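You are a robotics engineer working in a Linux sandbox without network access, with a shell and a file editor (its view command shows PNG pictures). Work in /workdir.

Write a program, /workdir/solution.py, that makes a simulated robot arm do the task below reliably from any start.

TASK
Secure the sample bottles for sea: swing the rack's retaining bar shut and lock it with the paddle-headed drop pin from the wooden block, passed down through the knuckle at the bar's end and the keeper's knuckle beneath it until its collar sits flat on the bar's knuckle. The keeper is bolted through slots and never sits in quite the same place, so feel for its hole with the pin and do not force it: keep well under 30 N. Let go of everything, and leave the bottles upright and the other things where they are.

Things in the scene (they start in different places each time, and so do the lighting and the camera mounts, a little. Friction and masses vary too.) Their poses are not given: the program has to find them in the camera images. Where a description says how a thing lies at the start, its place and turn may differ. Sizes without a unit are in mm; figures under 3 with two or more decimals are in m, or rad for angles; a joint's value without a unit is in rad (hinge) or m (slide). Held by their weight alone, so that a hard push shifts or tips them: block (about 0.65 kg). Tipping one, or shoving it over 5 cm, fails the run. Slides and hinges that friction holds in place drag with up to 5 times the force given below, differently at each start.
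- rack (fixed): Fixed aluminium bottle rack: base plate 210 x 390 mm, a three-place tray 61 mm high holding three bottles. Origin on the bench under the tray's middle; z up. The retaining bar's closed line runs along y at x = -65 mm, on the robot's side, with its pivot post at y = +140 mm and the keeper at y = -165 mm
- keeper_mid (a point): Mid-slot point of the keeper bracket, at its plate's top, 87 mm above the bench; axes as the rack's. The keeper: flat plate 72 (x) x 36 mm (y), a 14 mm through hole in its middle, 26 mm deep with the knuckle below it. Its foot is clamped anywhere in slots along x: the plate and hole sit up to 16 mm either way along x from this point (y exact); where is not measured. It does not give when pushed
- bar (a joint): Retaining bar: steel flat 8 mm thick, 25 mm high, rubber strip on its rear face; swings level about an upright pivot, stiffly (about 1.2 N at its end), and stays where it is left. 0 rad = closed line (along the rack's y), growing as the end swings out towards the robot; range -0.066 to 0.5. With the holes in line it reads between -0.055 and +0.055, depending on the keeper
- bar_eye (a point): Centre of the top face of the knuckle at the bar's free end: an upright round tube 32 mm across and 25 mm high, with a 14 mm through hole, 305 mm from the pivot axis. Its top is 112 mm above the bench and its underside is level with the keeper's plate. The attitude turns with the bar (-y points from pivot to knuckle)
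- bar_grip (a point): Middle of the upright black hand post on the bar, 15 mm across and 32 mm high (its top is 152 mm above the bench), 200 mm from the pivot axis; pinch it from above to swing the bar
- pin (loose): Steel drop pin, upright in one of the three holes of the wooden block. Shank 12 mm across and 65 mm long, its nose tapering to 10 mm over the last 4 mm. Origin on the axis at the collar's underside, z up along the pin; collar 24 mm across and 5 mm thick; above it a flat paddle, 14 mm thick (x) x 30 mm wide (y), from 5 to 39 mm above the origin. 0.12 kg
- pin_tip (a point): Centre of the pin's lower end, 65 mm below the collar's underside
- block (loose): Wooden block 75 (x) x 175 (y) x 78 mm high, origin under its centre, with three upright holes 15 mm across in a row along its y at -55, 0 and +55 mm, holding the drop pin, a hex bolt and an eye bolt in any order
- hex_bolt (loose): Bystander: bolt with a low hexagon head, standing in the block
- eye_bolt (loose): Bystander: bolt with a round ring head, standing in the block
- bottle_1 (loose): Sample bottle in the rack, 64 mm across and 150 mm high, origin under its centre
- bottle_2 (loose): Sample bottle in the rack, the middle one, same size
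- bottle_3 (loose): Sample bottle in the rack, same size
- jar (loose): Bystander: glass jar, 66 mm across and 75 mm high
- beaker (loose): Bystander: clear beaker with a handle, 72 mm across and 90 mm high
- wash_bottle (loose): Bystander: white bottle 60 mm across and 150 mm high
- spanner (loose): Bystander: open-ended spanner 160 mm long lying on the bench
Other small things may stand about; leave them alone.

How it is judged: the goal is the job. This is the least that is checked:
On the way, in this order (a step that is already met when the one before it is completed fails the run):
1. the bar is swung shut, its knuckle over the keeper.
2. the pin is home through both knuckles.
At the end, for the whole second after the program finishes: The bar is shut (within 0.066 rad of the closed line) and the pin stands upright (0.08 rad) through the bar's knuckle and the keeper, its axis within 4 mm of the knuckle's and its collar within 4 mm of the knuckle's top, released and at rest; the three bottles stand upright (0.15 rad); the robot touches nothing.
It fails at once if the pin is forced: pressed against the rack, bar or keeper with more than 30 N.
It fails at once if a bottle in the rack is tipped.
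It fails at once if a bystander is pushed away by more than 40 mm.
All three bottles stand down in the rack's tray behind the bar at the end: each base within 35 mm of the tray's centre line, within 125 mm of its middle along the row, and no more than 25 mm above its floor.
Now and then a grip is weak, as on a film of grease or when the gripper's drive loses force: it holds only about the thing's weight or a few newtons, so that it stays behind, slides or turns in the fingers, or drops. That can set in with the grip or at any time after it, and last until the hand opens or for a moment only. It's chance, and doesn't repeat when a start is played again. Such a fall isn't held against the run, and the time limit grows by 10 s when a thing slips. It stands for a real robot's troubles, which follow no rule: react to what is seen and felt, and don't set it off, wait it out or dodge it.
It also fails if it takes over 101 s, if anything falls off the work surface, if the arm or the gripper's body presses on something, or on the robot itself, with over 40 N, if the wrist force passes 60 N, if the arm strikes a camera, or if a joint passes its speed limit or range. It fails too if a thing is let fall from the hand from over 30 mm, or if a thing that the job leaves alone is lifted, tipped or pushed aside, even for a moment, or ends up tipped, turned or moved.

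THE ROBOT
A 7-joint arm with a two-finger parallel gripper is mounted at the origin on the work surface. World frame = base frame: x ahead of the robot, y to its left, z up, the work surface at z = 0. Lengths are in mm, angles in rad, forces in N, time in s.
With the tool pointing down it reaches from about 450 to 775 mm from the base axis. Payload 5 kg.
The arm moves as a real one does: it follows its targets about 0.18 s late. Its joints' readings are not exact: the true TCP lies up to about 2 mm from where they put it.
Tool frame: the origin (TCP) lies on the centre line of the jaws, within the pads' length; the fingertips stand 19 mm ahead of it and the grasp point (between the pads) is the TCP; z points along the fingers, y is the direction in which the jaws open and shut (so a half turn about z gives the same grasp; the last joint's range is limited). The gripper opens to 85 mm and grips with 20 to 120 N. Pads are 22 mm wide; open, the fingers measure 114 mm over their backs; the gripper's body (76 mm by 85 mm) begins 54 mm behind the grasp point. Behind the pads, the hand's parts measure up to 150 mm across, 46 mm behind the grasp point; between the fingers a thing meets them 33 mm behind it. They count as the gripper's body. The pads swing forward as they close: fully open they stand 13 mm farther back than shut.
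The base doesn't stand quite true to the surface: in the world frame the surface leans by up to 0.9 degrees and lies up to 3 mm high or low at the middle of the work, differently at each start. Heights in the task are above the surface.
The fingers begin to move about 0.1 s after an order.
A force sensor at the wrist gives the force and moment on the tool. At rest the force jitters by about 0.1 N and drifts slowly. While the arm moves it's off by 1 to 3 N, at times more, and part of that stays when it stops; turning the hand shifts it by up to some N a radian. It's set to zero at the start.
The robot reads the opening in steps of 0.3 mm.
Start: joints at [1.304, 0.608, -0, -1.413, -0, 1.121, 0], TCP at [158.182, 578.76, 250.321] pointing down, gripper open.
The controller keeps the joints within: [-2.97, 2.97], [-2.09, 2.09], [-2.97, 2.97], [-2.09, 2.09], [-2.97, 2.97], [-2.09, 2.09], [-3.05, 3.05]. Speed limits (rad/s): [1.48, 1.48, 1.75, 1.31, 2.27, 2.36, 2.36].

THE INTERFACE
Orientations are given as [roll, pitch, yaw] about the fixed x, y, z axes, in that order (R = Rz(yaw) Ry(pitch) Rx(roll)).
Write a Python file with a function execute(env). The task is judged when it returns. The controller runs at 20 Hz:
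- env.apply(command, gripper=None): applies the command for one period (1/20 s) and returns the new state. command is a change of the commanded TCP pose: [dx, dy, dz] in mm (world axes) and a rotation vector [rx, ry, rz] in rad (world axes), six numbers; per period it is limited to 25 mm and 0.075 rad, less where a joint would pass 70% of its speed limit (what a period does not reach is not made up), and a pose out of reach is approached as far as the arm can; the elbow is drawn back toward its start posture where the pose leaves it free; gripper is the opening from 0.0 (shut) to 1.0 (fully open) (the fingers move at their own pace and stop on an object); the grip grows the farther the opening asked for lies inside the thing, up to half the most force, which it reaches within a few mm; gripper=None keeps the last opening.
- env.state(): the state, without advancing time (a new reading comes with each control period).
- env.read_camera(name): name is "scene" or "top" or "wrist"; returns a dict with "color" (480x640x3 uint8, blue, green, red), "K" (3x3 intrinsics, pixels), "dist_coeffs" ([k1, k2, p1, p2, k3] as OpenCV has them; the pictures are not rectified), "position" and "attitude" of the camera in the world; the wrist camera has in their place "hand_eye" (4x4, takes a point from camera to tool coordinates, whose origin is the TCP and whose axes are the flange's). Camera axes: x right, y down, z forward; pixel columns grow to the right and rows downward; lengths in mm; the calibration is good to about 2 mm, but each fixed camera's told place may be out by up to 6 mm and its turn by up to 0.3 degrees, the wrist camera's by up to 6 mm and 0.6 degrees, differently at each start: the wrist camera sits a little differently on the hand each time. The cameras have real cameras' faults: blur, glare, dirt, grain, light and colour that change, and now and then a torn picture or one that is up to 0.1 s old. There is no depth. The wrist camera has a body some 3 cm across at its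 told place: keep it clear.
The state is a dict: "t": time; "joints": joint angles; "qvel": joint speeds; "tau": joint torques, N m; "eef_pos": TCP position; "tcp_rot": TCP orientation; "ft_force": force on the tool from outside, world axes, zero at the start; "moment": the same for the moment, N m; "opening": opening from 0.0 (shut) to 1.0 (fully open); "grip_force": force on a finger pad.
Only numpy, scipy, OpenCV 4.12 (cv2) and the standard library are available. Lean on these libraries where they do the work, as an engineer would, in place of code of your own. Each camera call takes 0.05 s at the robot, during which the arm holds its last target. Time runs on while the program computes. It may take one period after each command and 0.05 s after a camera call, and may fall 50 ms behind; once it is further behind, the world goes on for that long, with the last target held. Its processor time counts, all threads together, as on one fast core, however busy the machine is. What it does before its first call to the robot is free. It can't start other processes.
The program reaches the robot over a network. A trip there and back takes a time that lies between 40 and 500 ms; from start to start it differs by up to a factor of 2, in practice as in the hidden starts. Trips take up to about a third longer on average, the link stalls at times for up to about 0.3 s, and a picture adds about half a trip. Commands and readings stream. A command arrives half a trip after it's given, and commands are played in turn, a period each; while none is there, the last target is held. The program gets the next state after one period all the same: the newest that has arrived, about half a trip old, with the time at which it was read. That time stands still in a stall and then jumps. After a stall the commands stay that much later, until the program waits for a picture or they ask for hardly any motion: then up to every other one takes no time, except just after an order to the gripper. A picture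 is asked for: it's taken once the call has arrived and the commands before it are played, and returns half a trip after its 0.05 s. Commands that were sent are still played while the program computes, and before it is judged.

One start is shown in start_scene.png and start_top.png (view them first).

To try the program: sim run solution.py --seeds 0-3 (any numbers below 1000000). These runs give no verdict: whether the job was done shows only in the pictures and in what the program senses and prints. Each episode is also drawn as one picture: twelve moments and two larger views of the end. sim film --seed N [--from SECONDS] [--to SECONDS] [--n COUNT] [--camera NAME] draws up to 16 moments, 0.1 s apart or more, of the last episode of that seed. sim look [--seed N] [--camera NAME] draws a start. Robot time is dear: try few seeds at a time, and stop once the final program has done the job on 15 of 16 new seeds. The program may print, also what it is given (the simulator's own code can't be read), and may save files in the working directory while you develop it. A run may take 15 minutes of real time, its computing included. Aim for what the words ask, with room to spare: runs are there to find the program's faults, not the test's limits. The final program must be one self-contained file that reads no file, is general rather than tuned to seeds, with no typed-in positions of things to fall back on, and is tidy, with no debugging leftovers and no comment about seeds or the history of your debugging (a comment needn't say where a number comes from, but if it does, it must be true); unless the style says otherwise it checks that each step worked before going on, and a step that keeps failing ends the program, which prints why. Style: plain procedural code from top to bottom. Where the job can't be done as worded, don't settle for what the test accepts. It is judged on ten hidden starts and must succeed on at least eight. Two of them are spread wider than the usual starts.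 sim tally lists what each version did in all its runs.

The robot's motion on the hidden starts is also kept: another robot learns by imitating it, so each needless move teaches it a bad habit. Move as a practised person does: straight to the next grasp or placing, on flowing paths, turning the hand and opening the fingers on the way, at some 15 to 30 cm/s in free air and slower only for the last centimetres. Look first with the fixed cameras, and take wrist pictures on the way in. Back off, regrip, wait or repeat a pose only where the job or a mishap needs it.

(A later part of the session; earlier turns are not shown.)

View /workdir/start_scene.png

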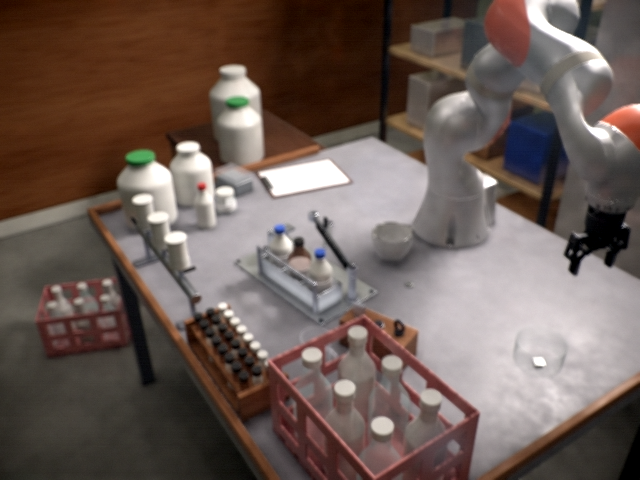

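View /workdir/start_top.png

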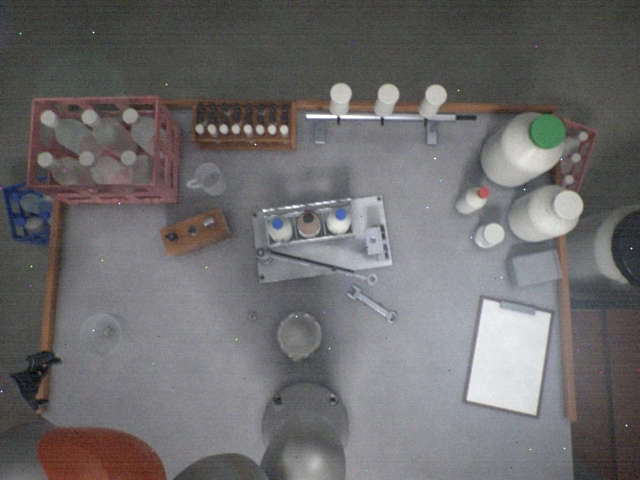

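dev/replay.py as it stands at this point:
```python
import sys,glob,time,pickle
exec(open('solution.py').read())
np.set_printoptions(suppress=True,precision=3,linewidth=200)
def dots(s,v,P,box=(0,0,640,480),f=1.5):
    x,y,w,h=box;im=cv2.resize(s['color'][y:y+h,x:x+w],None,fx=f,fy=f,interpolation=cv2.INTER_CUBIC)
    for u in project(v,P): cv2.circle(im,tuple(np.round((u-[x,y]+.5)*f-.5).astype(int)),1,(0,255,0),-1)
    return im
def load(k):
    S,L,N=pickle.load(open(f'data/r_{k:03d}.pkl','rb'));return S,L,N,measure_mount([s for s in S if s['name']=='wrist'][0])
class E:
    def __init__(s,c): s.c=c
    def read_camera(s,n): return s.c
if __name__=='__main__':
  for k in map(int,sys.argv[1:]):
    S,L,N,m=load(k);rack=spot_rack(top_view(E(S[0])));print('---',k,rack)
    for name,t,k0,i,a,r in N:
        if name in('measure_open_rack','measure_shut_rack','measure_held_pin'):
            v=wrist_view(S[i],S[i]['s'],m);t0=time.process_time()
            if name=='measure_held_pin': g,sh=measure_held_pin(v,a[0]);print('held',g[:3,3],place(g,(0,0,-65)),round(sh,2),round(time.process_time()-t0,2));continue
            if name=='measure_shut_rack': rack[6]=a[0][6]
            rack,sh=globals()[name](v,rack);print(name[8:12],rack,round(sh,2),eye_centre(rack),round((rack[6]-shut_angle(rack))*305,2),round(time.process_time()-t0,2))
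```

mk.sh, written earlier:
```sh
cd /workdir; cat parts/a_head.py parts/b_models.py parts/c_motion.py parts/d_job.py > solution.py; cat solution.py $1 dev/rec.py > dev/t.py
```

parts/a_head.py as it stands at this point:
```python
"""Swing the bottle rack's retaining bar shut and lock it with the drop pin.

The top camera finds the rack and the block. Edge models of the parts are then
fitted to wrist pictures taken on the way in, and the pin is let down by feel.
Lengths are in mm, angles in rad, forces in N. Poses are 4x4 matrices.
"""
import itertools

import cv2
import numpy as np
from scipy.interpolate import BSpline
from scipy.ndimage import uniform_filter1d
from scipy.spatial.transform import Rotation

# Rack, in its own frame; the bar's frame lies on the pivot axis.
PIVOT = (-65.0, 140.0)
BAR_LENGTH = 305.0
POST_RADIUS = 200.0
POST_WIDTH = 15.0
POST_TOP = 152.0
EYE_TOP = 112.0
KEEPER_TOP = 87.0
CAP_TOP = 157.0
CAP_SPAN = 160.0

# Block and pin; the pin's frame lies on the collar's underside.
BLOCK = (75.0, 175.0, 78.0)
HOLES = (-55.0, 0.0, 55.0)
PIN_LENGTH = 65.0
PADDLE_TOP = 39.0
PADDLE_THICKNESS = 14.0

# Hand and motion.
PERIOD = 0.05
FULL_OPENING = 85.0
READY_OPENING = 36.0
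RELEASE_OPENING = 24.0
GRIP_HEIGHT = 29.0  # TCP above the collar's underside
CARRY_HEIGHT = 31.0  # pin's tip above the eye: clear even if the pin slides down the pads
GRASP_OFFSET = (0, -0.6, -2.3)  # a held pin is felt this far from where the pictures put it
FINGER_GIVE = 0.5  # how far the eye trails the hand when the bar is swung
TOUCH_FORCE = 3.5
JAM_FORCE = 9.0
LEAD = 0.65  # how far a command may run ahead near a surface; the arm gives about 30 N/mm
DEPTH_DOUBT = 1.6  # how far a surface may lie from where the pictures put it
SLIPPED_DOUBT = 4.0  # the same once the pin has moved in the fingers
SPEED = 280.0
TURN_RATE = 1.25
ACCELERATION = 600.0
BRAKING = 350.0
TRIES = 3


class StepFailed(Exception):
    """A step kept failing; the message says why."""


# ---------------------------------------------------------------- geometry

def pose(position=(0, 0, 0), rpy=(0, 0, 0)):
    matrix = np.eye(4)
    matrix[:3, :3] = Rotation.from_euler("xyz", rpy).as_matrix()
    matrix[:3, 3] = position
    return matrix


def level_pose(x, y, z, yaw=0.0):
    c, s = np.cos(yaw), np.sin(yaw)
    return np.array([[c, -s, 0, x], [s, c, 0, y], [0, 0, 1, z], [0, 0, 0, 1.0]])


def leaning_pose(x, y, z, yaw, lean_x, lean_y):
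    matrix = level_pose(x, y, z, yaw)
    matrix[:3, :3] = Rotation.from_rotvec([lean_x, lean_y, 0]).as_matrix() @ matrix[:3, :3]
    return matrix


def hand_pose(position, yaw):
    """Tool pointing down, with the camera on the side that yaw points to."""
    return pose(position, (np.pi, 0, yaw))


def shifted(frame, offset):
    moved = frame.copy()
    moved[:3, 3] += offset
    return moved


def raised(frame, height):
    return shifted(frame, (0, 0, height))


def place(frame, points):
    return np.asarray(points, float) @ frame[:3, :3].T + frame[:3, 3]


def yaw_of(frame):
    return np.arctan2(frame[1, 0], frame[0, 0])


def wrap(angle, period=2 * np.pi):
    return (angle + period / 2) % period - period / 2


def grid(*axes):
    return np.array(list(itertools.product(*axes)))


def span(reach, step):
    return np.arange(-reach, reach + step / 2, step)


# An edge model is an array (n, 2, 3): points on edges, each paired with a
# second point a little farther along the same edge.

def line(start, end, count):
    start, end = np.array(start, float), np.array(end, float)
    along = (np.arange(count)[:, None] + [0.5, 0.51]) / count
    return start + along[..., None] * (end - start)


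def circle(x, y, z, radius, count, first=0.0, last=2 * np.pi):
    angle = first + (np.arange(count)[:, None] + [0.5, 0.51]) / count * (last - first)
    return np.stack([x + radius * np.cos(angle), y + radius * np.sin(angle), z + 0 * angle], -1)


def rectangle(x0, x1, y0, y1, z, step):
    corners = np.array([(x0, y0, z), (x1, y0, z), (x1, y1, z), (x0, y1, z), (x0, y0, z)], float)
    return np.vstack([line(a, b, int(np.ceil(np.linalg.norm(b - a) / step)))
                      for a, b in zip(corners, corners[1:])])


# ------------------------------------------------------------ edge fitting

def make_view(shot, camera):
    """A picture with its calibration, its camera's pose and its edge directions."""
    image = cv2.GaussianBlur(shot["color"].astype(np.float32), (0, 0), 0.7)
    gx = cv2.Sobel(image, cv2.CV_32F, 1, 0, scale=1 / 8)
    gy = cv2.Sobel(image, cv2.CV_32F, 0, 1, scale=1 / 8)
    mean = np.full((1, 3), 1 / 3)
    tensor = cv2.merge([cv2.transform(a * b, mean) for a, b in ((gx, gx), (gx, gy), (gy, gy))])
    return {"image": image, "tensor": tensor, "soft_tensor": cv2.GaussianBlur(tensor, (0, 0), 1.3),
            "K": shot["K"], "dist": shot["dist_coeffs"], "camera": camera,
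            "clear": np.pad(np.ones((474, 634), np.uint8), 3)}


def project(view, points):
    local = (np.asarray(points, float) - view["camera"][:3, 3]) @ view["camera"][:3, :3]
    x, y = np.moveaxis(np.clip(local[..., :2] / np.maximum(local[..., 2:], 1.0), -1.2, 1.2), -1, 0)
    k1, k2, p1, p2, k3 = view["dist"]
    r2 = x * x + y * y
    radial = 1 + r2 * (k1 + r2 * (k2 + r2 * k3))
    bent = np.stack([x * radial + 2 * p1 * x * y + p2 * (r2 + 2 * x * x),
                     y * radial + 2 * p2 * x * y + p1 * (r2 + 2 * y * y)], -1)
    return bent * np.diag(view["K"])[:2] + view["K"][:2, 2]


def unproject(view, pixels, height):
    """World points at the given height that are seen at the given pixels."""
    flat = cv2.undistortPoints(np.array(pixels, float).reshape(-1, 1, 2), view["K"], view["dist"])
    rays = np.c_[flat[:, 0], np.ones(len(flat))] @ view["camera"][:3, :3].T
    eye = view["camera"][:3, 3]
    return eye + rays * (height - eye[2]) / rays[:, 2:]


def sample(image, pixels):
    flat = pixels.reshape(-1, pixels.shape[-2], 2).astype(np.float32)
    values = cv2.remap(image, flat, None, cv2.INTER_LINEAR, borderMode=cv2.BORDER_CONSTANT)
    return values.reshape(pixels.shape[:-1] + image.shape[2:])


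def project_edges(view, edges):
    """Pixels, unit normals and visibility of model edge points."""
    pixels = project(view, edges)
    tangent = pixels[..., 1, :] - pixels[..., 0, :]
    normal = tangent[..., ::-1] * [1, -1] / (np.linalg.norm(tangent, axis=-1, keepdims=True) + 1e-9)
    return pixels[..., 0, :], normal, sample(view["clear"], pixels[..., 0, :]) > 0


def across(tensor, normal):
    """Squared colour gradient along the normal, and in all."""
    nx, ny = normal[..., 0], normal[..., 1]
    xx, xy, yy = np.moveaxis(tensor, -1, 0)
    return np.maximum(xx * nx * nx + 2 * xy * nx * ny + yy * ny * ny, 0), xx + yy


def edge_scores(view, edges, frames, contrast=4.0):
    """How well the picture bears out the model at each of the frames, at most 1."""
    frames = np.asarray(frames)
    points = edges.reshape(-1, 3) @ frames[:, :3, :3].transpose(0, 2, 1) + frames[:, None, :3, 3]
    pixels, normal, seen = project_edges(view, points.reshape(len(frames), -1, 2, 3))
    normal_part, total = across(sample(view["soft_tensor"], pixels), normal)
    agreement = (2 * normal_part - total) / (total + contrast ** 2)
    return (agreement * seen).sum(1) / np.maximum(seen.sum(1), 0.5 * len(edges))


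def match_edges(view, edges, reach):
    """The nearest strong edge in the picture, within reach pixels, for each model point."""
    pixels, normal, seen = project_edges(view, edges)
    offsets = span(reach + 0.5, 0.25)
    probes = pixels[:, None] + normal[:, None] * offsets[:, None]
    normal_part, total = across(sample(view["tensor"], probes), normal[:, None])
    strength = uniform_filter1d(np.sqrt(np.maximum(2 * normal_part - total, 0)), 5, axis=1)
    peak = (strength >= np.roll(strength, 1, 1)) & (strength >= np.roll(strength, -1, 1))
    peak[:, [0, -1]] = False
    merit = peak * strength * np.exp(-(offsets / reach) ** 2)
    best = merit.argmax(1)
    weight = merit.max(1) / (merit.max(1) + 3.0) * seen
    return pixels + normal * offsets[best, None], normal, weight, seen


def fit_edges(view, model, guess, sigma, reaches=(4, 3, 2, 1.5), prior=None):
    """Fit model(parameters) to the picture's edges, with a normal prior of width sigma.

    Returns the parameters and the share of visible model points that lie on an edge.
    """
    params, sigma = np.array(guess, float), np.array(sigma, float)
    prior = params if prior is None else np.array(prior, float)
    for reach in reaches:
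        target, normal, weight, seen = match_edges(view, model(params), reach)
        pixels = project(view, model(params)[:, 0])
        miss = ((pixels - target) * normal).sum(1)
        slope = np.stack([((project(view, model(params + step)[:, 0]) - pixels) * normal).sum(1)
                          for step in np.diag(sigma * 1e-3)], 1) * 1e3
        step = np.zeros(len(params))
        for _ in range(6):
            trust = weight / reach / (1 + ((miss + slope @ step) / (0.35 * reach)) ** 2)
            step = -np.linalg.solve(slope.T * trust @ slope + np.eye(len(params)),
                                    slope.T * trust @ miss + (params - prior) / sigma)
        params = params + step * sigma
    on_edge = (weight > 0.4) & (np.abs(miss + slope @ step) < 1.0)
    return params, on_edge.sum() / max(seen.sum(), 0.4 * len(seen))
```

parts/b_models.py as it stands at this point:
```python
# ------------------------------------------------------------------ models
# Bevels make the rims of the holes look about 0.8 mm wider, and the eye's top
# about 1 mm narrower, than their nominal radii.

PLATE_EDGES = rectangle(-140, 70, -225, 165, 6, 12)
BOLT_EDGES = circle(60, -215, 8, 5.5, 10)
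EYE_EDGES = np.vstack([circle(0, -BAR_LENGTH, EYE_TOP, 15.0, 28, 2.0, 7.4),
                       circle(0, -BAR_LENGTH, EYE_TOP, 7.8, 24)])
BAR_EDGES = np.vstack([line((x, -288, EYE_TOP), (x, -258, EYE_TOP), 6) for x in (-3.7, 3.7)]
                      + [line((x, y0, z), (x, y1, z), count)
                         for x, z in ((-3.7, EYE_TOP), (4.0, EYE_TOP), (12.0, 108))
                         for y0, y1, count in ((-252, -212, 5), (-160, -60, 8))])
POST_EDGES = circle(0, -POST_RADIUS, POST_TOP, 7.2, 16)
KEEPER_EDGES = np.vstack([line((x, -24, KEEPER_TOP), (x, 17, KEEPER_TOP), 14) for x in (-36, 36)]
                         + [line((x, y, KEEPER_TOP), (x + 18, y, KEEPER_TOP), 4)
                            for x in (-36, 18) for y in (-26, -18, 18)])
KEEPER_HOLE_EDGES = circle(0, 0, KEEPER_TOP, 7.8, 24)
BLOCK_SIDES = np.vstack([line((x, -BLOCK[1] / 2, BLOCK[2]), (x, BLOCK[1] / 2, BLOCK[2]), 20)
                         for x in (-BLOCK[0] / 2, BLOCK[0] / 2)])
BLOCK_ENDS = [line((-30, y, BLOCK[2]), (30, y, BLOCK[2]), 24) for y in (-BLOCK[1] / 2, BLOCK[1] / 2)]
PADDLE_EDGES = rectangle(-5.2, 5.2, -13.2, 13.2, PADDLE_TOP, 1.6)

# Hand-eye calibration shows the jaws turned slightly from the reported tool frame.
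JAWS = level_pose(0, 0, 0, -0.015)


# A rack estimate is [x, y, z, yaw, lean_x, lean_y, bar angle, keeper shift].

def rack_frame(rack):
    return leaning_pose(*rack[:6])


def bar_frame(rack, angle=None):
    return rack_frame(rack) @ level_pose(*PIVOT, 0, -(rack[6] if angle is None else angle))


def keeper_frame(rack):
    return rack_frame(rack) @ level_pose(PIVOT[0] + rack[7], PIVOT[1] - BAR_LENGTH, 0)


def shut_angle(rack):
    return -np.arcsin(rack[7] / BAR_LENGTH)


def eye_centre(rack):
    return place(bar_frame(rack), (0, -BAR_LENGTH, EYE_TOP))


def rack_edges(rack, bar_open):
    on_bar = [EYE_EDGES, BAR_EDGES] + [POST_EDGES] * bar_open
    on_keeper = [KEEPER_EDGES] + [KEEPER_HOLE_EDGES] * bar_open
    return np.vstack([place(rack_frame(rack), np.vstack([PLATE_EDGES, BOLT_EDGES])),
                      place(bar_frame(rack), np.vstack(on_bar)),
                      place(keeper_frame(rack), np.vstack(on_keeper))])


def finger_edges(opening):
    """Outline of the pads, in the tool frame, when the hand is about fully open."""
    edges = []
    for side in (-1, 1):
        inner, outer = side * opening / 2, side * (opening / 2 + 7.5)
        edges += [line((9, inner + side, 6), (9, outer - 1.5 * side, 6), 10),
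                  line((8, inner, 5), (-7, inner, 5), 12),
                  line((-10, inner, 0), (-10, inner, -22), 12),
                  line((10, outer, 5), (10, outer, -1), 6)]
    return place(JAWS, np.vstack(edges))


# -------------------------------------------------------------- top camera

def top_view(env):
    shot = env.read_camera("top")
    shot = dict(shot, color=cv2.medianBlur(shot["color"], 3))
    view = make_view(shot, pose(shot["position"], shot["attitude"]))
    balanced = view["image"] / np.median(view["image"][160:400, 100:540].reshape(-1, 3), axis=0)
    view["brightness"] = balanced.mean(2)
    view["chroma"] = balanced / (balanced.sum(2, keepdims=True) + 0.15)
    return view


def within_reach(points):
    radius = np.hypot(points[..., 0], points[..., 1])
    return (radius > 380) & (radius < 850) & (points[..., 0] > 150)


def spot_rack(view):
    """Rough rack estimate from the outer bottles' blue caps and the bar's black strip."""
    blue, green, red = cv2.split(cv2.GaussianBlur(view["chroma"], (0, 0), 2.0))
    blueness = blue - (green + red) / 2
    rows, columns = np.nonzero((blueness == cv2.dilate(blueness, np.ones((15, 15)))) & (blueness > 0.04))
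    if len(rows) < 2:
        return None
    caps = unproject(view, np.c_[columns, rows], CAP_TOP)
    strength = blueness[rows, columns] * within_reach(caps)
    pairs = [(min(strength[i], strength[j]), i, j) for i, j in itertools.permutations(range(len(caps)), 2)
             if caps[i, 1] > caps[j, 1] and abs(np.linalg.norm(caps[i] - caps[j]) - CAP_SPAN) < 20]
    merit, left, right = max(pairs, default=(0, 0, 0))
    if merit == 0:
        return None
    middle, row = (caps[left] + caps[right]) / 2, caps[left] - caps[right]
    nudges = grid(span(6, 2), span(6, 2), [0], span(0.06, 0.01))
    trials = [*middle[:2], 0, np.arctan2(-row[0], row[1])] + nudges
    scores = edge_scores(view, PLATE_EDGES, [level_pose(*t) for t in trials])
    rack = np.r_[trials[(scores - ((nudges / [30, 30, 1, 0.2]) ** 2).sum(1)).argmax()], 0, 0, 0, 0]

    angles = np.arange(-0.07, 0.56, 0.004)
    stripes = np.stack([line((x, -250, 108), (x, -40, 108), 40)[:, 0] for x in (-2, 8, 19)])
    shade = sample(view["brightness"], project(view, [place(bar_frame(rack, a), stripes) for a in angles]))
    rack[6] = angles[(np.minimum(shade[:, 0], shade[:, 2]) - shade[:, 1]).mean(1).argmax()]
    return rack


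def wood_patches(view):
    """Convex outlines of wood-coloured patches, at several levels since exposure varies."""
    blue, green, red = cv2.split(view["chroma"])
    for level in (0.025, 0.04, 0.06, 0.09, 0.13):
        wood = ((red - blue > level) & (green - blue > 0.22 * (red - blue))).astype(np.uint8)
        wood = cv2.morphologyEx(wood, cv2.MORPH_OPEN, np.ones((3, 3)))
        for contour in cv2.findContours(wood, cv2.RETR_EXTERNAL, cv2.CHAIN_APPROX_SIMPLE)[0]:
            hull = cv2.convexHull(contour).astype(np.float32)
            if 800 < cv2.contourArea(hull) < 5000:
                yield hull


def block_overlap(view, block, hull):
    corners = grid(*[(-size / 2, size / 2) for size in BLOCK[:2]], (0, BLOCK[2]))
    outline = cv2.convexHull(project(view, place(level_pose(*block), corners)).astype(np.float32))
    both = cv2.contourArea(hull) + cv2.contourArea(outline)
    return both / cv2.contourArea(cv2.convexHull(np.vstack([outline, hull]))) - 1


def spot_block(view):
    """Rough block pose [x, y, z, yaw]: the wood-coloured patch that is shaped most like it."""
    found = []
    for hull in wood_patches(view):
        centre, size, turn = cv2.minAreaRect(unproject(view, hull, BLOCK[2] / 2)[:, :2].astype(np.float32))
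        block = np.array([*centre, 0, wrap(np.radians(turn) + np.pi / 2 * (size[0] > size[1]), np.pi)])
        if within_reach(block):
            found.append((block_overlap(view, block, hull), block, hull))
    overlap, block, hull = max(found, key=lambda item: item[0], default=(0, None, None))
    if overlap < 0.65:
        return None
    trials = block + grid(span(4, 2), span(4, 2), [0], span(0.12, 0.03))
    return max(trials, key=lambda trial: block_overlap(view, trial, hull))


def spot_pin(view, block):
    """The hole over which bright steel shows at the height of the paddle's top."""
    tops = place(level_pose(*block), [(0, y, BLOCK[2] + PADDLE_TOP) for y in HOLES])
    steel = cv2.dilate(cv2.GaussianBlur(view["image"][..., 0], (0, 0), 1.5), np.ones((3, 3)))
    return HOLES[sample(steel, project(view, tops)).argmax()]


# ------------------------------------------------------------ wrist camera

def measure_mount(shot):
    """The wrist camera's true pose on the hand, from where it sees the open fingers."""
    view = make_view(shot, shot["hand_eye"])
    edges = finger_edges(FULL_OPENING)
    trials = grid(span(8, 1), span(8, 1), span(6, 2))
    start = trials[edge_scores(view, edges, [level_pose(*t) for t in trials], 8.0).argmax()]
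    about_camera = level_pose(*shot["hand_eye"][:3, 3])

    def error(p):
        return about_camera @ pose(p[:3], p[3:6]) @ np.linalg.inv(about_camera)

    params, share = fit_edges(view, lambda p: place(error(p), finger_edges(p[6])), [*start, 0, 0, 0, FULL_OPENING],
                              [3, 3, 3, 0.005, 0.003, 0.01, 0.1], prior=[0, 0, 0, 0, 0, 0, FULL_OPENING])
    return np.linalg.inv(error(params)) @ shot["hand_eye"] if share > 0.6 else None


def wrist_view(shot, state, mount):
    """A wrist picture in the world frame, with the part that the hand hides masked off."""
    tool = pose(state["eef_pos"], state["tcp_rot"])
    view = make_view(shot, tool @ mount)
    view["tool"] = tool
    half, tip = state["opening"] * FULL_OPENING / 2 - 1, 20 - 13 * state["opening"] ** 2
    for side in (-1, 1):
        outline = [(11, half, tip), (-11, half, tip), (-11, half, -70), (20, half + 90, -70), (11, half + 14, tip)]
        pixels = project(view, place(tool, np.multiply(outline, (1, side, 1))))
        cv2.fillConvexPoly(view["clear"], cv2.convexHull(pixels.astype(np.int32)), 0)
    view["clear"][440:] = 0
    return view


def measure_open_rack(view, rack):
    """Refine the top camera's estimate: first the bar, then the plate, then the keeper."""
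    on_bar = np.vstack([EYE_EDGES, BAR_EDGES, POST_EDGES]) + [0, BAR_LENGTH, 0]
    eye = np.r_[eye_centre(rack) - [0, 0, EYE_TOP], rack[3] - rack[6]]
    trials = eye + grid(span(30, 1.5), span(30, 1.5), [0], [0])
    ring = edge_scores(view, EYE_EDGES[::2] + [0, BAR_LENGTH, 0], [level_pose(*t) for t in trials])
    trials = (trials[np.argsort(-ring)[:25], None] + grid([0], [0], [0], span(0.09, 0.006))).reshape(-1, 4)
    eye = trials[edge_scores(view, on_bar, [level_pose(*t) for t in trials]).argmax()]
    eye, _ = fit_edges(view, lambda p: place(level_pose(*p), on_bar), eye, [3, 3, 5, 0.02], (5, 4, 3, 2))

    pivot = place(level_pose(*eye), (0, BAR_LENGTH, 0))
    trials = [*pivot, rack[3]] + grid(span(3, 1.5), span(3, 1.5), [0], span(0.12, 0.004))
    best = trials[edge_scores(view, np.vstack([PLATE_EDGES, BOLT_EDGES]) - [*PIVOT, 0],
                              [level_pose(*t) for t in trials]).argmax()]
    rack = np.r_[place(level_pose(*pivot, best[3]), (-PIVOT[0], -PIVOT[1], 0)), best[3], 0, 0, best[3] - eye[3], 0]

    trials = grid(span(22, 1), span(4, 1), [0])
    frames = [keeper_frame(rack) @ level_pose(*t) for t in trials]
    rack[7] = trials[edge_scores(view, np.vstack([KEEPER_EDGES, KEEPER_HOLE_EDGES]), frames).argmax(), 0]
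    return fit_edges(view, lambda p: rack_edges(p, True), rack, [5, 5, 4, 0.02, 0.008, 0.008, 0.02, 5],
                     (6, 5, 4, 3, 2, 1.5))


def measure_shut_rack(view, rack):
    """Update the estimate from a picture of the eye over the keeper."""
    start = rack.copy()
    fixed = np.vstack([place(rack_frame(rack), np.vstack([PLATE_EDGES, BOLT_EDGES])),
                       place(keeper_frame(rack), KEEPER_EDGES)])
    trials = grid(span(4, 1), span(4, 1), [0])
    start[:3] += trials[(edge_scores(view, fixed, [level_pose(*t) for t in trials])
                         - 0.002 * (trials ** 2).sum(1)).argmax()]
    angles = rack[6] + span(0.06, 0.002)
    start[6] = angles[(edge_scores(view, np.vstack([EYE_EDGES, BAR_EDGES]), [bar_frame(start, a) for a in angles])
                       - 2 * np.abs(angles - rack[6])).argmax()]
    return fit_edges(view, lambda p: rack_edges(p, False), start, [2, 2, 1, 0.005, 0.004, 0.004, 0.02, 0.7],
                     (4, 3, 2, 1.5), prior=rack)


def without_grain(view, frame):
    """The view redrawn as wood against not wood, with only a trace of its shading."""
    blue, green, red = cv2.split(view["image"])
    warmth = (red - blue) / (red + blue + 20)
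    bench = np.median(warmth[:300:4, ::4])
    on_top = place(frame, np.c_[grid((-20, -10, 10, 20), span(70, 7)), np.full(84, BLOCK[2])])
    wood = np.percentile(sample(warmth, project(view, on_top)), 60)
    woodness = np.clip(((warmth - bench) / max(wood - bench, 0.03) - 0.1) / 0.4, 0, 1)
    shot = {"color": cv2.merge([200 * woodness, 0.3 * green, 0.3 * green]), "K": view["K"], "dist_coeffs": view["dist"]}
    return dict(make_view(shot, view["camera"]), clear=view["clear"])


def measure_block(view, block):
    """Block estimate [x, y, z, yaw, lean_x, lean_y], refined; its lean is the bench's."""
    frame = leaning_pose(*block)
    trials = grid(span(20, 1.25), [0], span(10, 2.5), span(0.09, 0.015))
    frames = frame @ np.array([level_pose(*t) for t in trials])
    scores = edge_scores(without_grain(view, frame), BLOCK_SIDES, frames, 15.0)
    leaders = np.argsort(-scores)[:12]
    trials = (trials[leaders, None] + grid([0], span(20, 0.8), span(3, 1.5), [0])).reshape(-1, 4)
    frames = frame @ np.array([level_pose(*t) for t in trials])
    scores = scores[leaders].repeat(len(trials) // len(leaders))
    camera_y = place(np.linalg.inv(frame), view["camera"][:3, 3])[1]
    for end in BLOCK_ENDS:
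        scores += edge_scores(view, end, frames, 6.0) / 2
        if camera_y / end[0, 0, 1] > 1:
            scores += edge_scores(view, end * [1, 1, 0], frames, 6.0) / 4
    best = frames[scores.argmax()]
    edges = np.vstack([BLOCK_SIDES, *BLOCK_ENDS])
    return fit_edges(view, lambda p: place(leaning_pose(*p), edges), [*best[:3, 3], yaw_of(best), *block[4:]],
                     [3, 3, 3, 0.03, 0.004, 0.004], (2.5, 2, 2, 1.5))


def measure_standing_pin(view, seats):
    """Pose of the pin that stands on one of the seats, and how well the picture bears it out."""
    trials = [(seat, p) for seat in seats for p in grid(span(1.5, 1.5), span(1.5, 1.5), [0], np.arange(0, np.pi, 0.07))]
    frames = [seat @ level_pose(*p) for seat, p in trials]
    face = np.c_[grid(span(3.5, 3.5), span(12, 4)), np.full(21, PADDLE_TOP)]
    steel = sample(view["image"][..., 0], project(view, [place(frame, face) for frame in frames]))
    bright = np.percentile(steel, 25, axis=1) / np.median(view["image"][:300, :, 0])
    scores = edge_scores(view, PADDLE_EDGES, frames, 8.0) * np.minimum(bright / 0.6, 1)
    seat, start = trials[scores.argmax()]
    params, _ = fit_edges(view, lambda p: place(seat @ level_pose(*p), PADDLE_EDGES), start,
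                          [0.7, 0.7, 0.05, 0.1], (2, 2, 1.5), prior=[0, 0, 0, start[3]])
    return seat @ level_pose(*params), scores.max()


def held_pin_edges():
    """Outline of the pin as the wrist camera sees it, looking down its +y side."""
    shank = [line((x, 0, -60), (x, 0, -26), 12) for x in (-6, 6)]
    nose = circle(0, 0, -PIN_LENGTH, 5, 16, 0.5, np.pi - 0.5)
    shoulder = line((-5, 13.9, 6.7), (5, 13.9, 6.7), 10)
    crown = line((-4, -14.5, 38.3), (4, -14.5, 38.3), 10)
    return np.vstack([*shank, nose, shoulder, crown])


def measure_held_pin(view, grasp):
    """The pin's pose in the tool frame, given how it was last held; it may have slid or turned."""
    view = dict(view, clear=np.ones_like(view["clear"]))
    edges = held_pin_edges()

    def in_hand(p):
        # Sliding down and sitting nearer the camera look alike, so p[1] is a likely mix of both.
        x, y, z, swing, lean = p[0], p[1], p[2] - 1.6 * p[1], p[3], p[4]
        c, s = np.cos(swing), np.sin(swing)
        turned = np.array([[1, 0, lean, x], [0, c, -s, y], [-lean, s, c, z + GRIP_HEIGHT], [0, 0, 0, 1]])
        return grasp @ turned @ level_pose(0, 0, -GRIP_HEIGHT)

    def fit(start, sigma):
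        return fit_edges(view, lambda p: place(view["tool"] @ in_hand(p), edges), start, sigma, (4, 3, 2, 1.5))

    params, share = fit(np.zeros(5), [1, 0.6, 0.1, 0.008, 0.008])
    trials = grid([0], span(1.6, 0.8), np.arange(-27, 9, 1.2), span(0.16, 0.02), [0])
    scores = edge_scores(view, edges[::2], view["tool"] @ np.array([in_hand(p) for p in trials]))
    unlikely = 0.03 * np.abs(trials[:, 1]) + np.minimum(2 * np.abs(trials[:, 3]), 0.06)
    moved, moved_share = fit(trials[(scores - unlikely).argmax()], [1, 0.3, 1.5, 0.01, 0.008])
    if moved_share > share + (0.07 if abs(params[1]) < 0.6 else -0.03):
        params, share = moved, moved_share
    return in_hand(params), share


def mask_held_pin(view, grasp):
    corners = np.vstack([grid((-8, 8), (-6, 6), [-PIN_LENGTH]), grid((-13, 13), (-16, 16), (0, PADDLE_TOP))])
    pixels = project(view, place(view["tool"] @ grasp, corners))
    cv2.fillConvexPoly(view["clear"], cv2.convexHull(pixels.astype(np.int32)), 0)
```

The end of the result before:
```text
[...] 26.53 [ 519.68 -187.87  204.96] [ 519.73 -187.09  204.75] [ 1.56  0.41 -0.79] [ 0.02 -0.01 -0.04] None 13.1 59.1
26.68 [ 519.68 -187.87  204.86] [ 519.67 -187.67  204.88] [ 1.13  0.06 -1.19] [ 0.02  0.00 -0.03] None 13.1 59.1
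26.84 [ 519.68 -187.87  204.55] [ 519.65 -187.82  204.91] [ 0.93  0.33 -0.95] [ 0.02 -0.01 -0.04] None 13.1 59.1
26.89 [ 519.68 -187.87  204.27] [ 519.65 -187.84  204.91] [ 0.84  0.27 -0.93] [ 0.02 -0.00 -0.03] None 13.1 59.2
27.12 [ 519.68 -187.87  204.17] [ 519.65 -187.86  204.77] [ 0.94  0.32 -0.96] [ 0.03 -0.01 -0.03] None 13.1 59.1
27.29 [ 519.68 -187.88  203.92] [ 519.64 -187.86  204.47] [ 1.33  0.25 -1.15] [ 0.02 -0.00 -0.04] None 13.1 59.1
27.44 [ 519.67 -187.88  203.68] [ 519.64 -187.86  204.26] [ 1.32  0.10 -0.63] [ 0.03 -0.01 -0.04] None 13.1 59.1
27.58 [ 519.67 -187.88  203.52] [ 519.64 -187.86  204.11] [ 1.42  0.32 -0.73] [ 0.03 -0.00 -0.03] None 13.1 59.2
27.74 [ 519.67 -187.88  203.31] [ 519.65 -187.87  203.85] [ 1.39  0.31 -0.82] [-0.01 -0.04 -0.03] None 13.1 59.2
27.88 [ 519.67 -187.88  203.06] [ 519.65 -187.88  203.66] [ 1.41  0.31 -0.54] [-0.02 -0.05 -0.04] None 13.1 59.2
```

```bash
cd /workdir; cat >> parts/b_models.py <<'E'
def lying_pin_edges(width):
    """Outline from above of a lying pin with its tip towards +x, and a weight for each point.

    The last lines count against a match: unlike a spanner's handle, the shank ends.
    """
    half = width / 2
    parts = [(line((4, y, 0), (58, y, 0), 14), 1) for y in (-6, 6)]
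    parts += [(line((-37, y, 0), (-7, y, 0), 9), 1) for y in (-half, half)]
    parts += [(line((-PADDLE_TOP, 1 - half, 0), (-PADDLE_TOP, half - 1, 0), 8), 1),
              (line((PIN_LENGTH, -4, 0), (PIN_LENGTH, 4, 0), 5), 1.5)]
    parts += [(line((0, y, 0), (0, y + 5, 0), 3), 1.5) for y in (-12, 7)]
    parts += [(line((72, y, 0), (92, y, 0), 5), -1.2) for y in (-6, 6)]
    return np.vstack([edges for edges, _ in parts]), np.concatenate([[w] * len(edges) for edges, w in parts])


def measure_lying_pin(view, height):
    """[x, y, yaw, paddle width as seen] of a pin that lies with its axis at about this height."""
    pitch, reach = 1.5, 64
    centre = unproject(view, [(320, 190)], height)[0]
    offsets = span(240, pitch / 2)
    ground = centre + np.stack([*np.meshgrid(offsets, offsets), np.zeros((len(offsets),) * 2)], -1)
    pixels = project(view, ground)
    plan_view = make_view({"color": sample(view["image"], pixels), "K": None, "dist_coeffs": None}, None)
    xx, xy, yy = cv2.split(plan_view["soft_tensor"][::2, ::2])
    clear = cv2.erode(sample(view["clear"], pixels), np.ones((9, 9)))[::2, ::2]
    directions = cv2.merge([xx - yy, 2 * xy]) * (clear / (xx + yy + 9))[..., None]
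    directions = np.pad(directions.astype(np.float32), ((reach, reach), (reach, reach), (0, 0)))

    found = []
    for width in (PADDLE_THICKNESS, PADDLE_WIDTH):
        edges, weights = lying_pin_edges(width)
        for yaw in np.arange(0, 2 * np.pi, 0.07):
            turned = place(level_pose(0, 0, 0, yaw), edges)
            dx, dy, _ = (turned[:, 1] - turned[:, 0]).T
            normal = 2 * np.arctan2(dx, -dy)
            template = np.zeros((2 * reach + 1, 2 * reach + 1, 2), np.float32)
            columns, rows, _ = np.round(turned[:, 0] / pitch).astype(int).T + reach
            np.add.at(template, (rows, columns), np.c_[np.cos(normal), np.sin(normal)] * weights[:, None])
            _, score, _, (column, row) = cv2.minMaxLoc(cv2.matchTemplate(directions, template, cv2.TM_CCORR))
            found.append((score / weights[weights > 0].sum(), *ground[2 * row, 2 * column, :2], yaw, width))
    score, x, y, yaw, width = max(found)
    edges, weights = lying_pin_edges(width)
    params, _ = fit_edges(view, lambda p: place(level_pose(p[0], p[1], height, p[2]), edges[weights > 0]),
                          [x, y, yaw], [1.5, 1.5, 0.04], (2, 1.5))
    return np.r_[params, width], score


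E
sed -i 's/^PADDLE_THICKNESS = 14.0/PADDLE_THICKNESS = 14.0\nPADDLE_WIDTH = 30.0/' parts/a_head.py; sh dev/mk.sh
cat > dev/t6.py <<'E'
import sys;sys.path.insert(0,'dev')
from replay import *
o=[]
for k in range(18,24):
    S,L,N,m=load(k);s=[s for s in S if s['name']=='wrist'][-1];rack=[n[5][0] for n in N if n[0]=='measure_shut_rack'][-1]
    v=wrist_view(s,s['s'],m);t0=time.process_time();p,sc=measure_lying_pin(v,rack[2]+16);print(k,p,sc,time.process_time()-t0,place(np.linalg.inv(rack_frame(rack)),(*p[:2],0)))
    o.append(dots(s,v,place(level_pose(p[0],p[1],rack[2]+16,p[2]),lying_pin_edges(p[3])[0])[:,0],(200,0,400,300),1.6))
cv2.imwrite('m.png',np.vstack([np.hstack(o[:3]),np.hstack(o[3:])]))
E
OMP_NUM_THREADS=1 python3 dev/t6.py
```

View /workdir/m.png

```text
18 [505.701  53.835   1.248  30.   ] 0.5936470302284187 9.581247157 [-167.791  122.315    0.45 ]
19 [ 526.699 -116.053    4.529   14.   ] 0.6083582884876441 9.742868591 [-76.208 -91.055   3.622]
20 [ 567.829 -290.281    3.319   14.   ] 0.6209018247347351 9.675329255000001 [ -49.358 -209.426    0.9  ]
21 [ 308.418 -266.315    0.918   14.   ] 0.6625884576892176 9.700125855999996 [-304.699 -137.861    2.585]
22 [461.316 -66.898   1.766  14.   ] 0.6312792081359431 9.815952965999998 [-95.204 -44.118   7.06 ]
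23 [619.774 -68.43    4.897  14.   ] 0.5629283823865525 9.984018071999998 [-47.913 -49.406   4.87 ]
```

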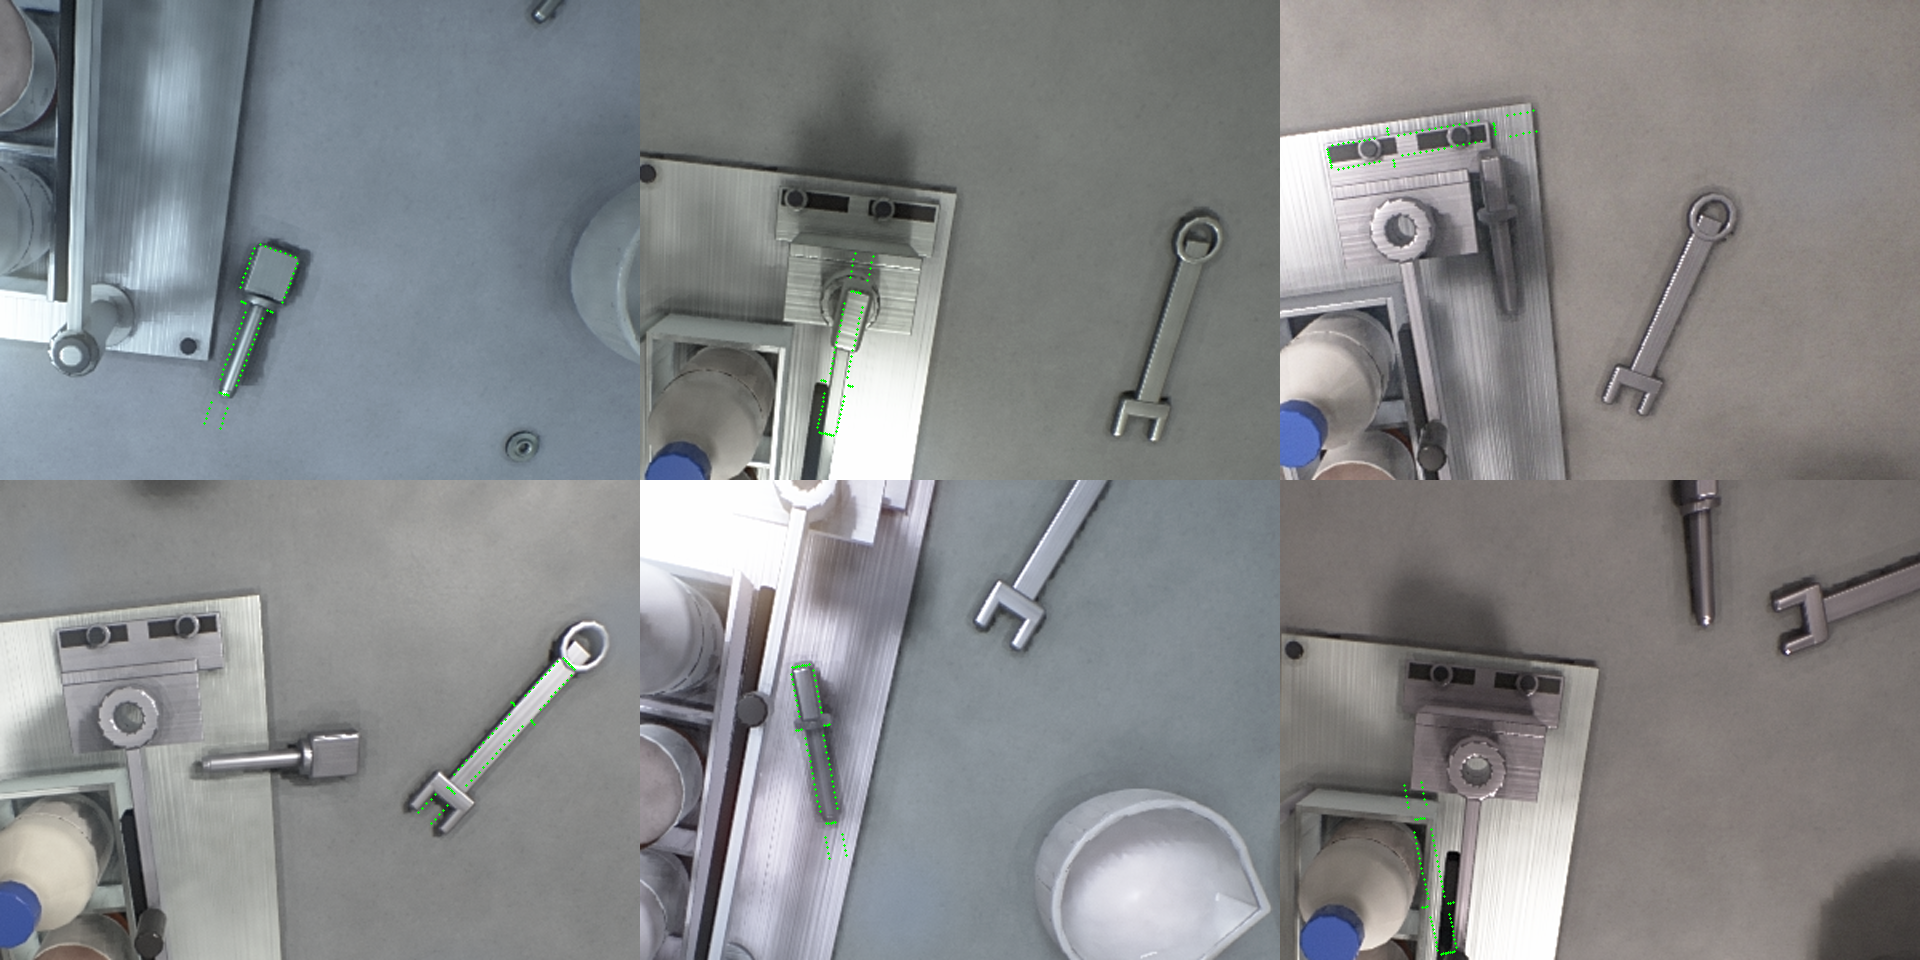

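```bash
cd /workdir; python3 - <<'E'
s=open('parts/b_models.py').read()
a=s.index('def lying_pin_edges')
s=s[:a]+'''def lying_pin_score(agreement, width):
    """Per pixel, how much it looks like the collar of a pin that points along the rows.

    agreement is in mm; it is positive on edges along the rows and negative on
    edges across them. Every part must show, and the shank must end, unlike a
    spanner's handle.
    """
    along, athwart = cv2.dilate(agreement, np.ones((3, 1))), cv2.dilate(-agreement, np.ones((1, 3)))

    def part(image, size, *centres):
        mean = cv2.blur(image, size)
        return sum(np.roll(mean, (-y, -x), (0, 1)) for x, y in centres) / len(centres)

    half = round(width / 2)
    parts = [part(along, (52, 1), (31, -6), (31, 6)), part(along, (28, 1), (-22, -half), (-22, half)),
             part(athwart, (1, 2 * half - 3), (-38, 0)), part(athwart, (1, 6), (64, 0)),
             part(athwart, (1, 4), (0, -9), (0, 9), (-5, -10), (-5, 10))]
    runs_on = np.maximum(part(along, (20, 1), (84, -6), (84, 6)), 0)
    return np.prod(np.maximum(parts, 0.03), axis=0) * (1 - runs_on) ** 2


def measure_lying_pin(view, height, is_open):
    """[x, y, yaw, paddle width as seen] of a pin that lies on open ground, its axis at this height."""
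    offsets = np.arange(-240.0, 240.0)
    ground = unproject(view, [(320, 180)], height)[0] + np.dstack([*np.meshgrid(offsets, offsets), np.zeros((480, 480))])
    pixels = project(view, ground)
    xx, xy, yy = cv2.split(cv2.GaussianBlur(edge_tensor(sample(view["image"], pixels)), (0, 0), 0.8))
    gain = cv2.erode(sample(view["clear"], pixels), np.ones((7, 7))) / (xx + yy + 6)
    directions = cv2.merge([(yy - xx) * gain, -2 * xy * gain, is_open(ground).astype(np.float32)])
    found = []
    for yaw in np.arange(0, np.pi, 0.06):
        turn = cv2.getRotationMatrix2D((240, 240), np.degrees(yaw), 1)
        cosine, sine, allowed = cv2.split(cv2.warpAffine(directions, turn, (480, 480)))
        agreement = cosine * float(np.cos(2 * yaw)) + sine * float(np.sin(2 * yaw))
        for width, way in itertools.product((PADDLE_THICKNESS, PADDLE_WIDTH), (1, -1)):
            scores = lying_pin_score(np.ascontiguousarray(agreement[:, ::way]), width)[:, ::way] * allowed
            _, score, _, best = cv2.minMaxLoc(scores)
            x, y = ground[0, 0, :2] + cv2.invertAffineTransform(turn) @ [*best, 1]
            found.append((score ** 0.2, x, y, yaw + np.pi * (way < 0), width))
    score, *pin = max(found)
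    return np.array(pin), score


'''
open('parts/b_models.py','w').write(s)
s=open('parts/a_head.py').read()
a=s.index('def make_view');b=s.index('    return {"image": image')
s=s[:a]+'''def edge_tensor(image):
    """The products xx, xy and yy of the image's gradients, averaged over its colours."""
    gx = cv2.Sobel(image, cv2.CV_32F, 1, 0, scale=1 / 8)
    gy = cv2.Sobel(image, cv2.CV_32F, 0, 1, scale=1 / 8)
    mean = np.full((1, 3), 1 / 3)
    return cv2.merge([cv2.transform(a * b, mean) for a, b in ((gx, gx), (gx, gy), (gy, gy))])


def make_view(shot, camera):
    """A picture with its calibration, its camera's pose and its edge directions."""
    image = cv2.GaussianBlur(shot["color"].astype(np.float32), (0, 0), 0.7)
    tensor = edge_tensor(image)
'''+s[b:]
open('parts/a_head.py','w').write(s)
s=open('dev/t6.py').read()
s=s.replace("p,sc=measure_lying_pin(v,rack[2]+16)","isop=lambda g:(lambda q:(q[...,0]<-90)|(q[...,1]<-235)|(q[...,1]>175))(place(np.linalg.inv(rack_frame(rack)),g));p,sc=measure_lying_pin(v,rack[2]+16,isop);print('  second',measure_lying_pin(v,rack[2]+16,lambda g:isop(g)&(np.linalg.norm(g[...,:2]-p[:2],axis=-1)>25)))")
s=s.replace("lying_pin_edges(p[3])[0]","np.vstack([rectangle(0,65,-6,6,0,4),rectangle(-39,-5,-p[3]/2,p[3]/2,0,4)])")
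open('dev/t6.py','w').write(s)
E
sh dev/mk.sh; OMP_NUM_THREADS=1 python3 dev/t6.py
```

View /workdir/m.png

```text
  second (array([584.143,  61.164,   3.06 ,  14.   ]), 0.5172607433758717)
18 [499.783  48.355   1.38   30.   ] 0.6723166691978693 9.719686803 [-173.06   116.209    0.579]
  second (array([ 501.444, -223.037,    0.   ,   30.   ]), 0.4306228806474436)
19 [ 499.444 -186.037    0.      30.   ] 0.46295810302853035 8.587086141999999 [ -96.473 -163.373    3.501]
  second (array([ 500.827, -283.832,    1.26 ,   14.   ]), 0.4498717940083644)
20 [ 500.279 -245.019    1.74    14.   ] 0.4997449539241289 8.519062901999998 [-109.975 -155.241    2.003]
  second (array([ 320.389, -246.385,    4.102,   14.   ]), 0.4603006026599283)
21 [ 450.521 -233.801    0.12    30.   ] 0.7086295656817266 8.034019207000004 [-159.852 -121.438    3.051]
  second (array([ 451.474, -135.434,    4.822,   14.   ]), 0.49215943233304427)
22 [461.016 -68.462   1.74   14.   ] 0.6240470692840224 7.783144010999997 [-95.212 -45.709   7.08 ]
  second (array([ 546.222, -182.213,    4.282,   14.   ]), 0.3590254450879383)
23 [ 559.371 -212.869    0.18    30.   ] 0.41266922063838923 7.842542469000001 [ -94.962 -198.724    6.296]
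```

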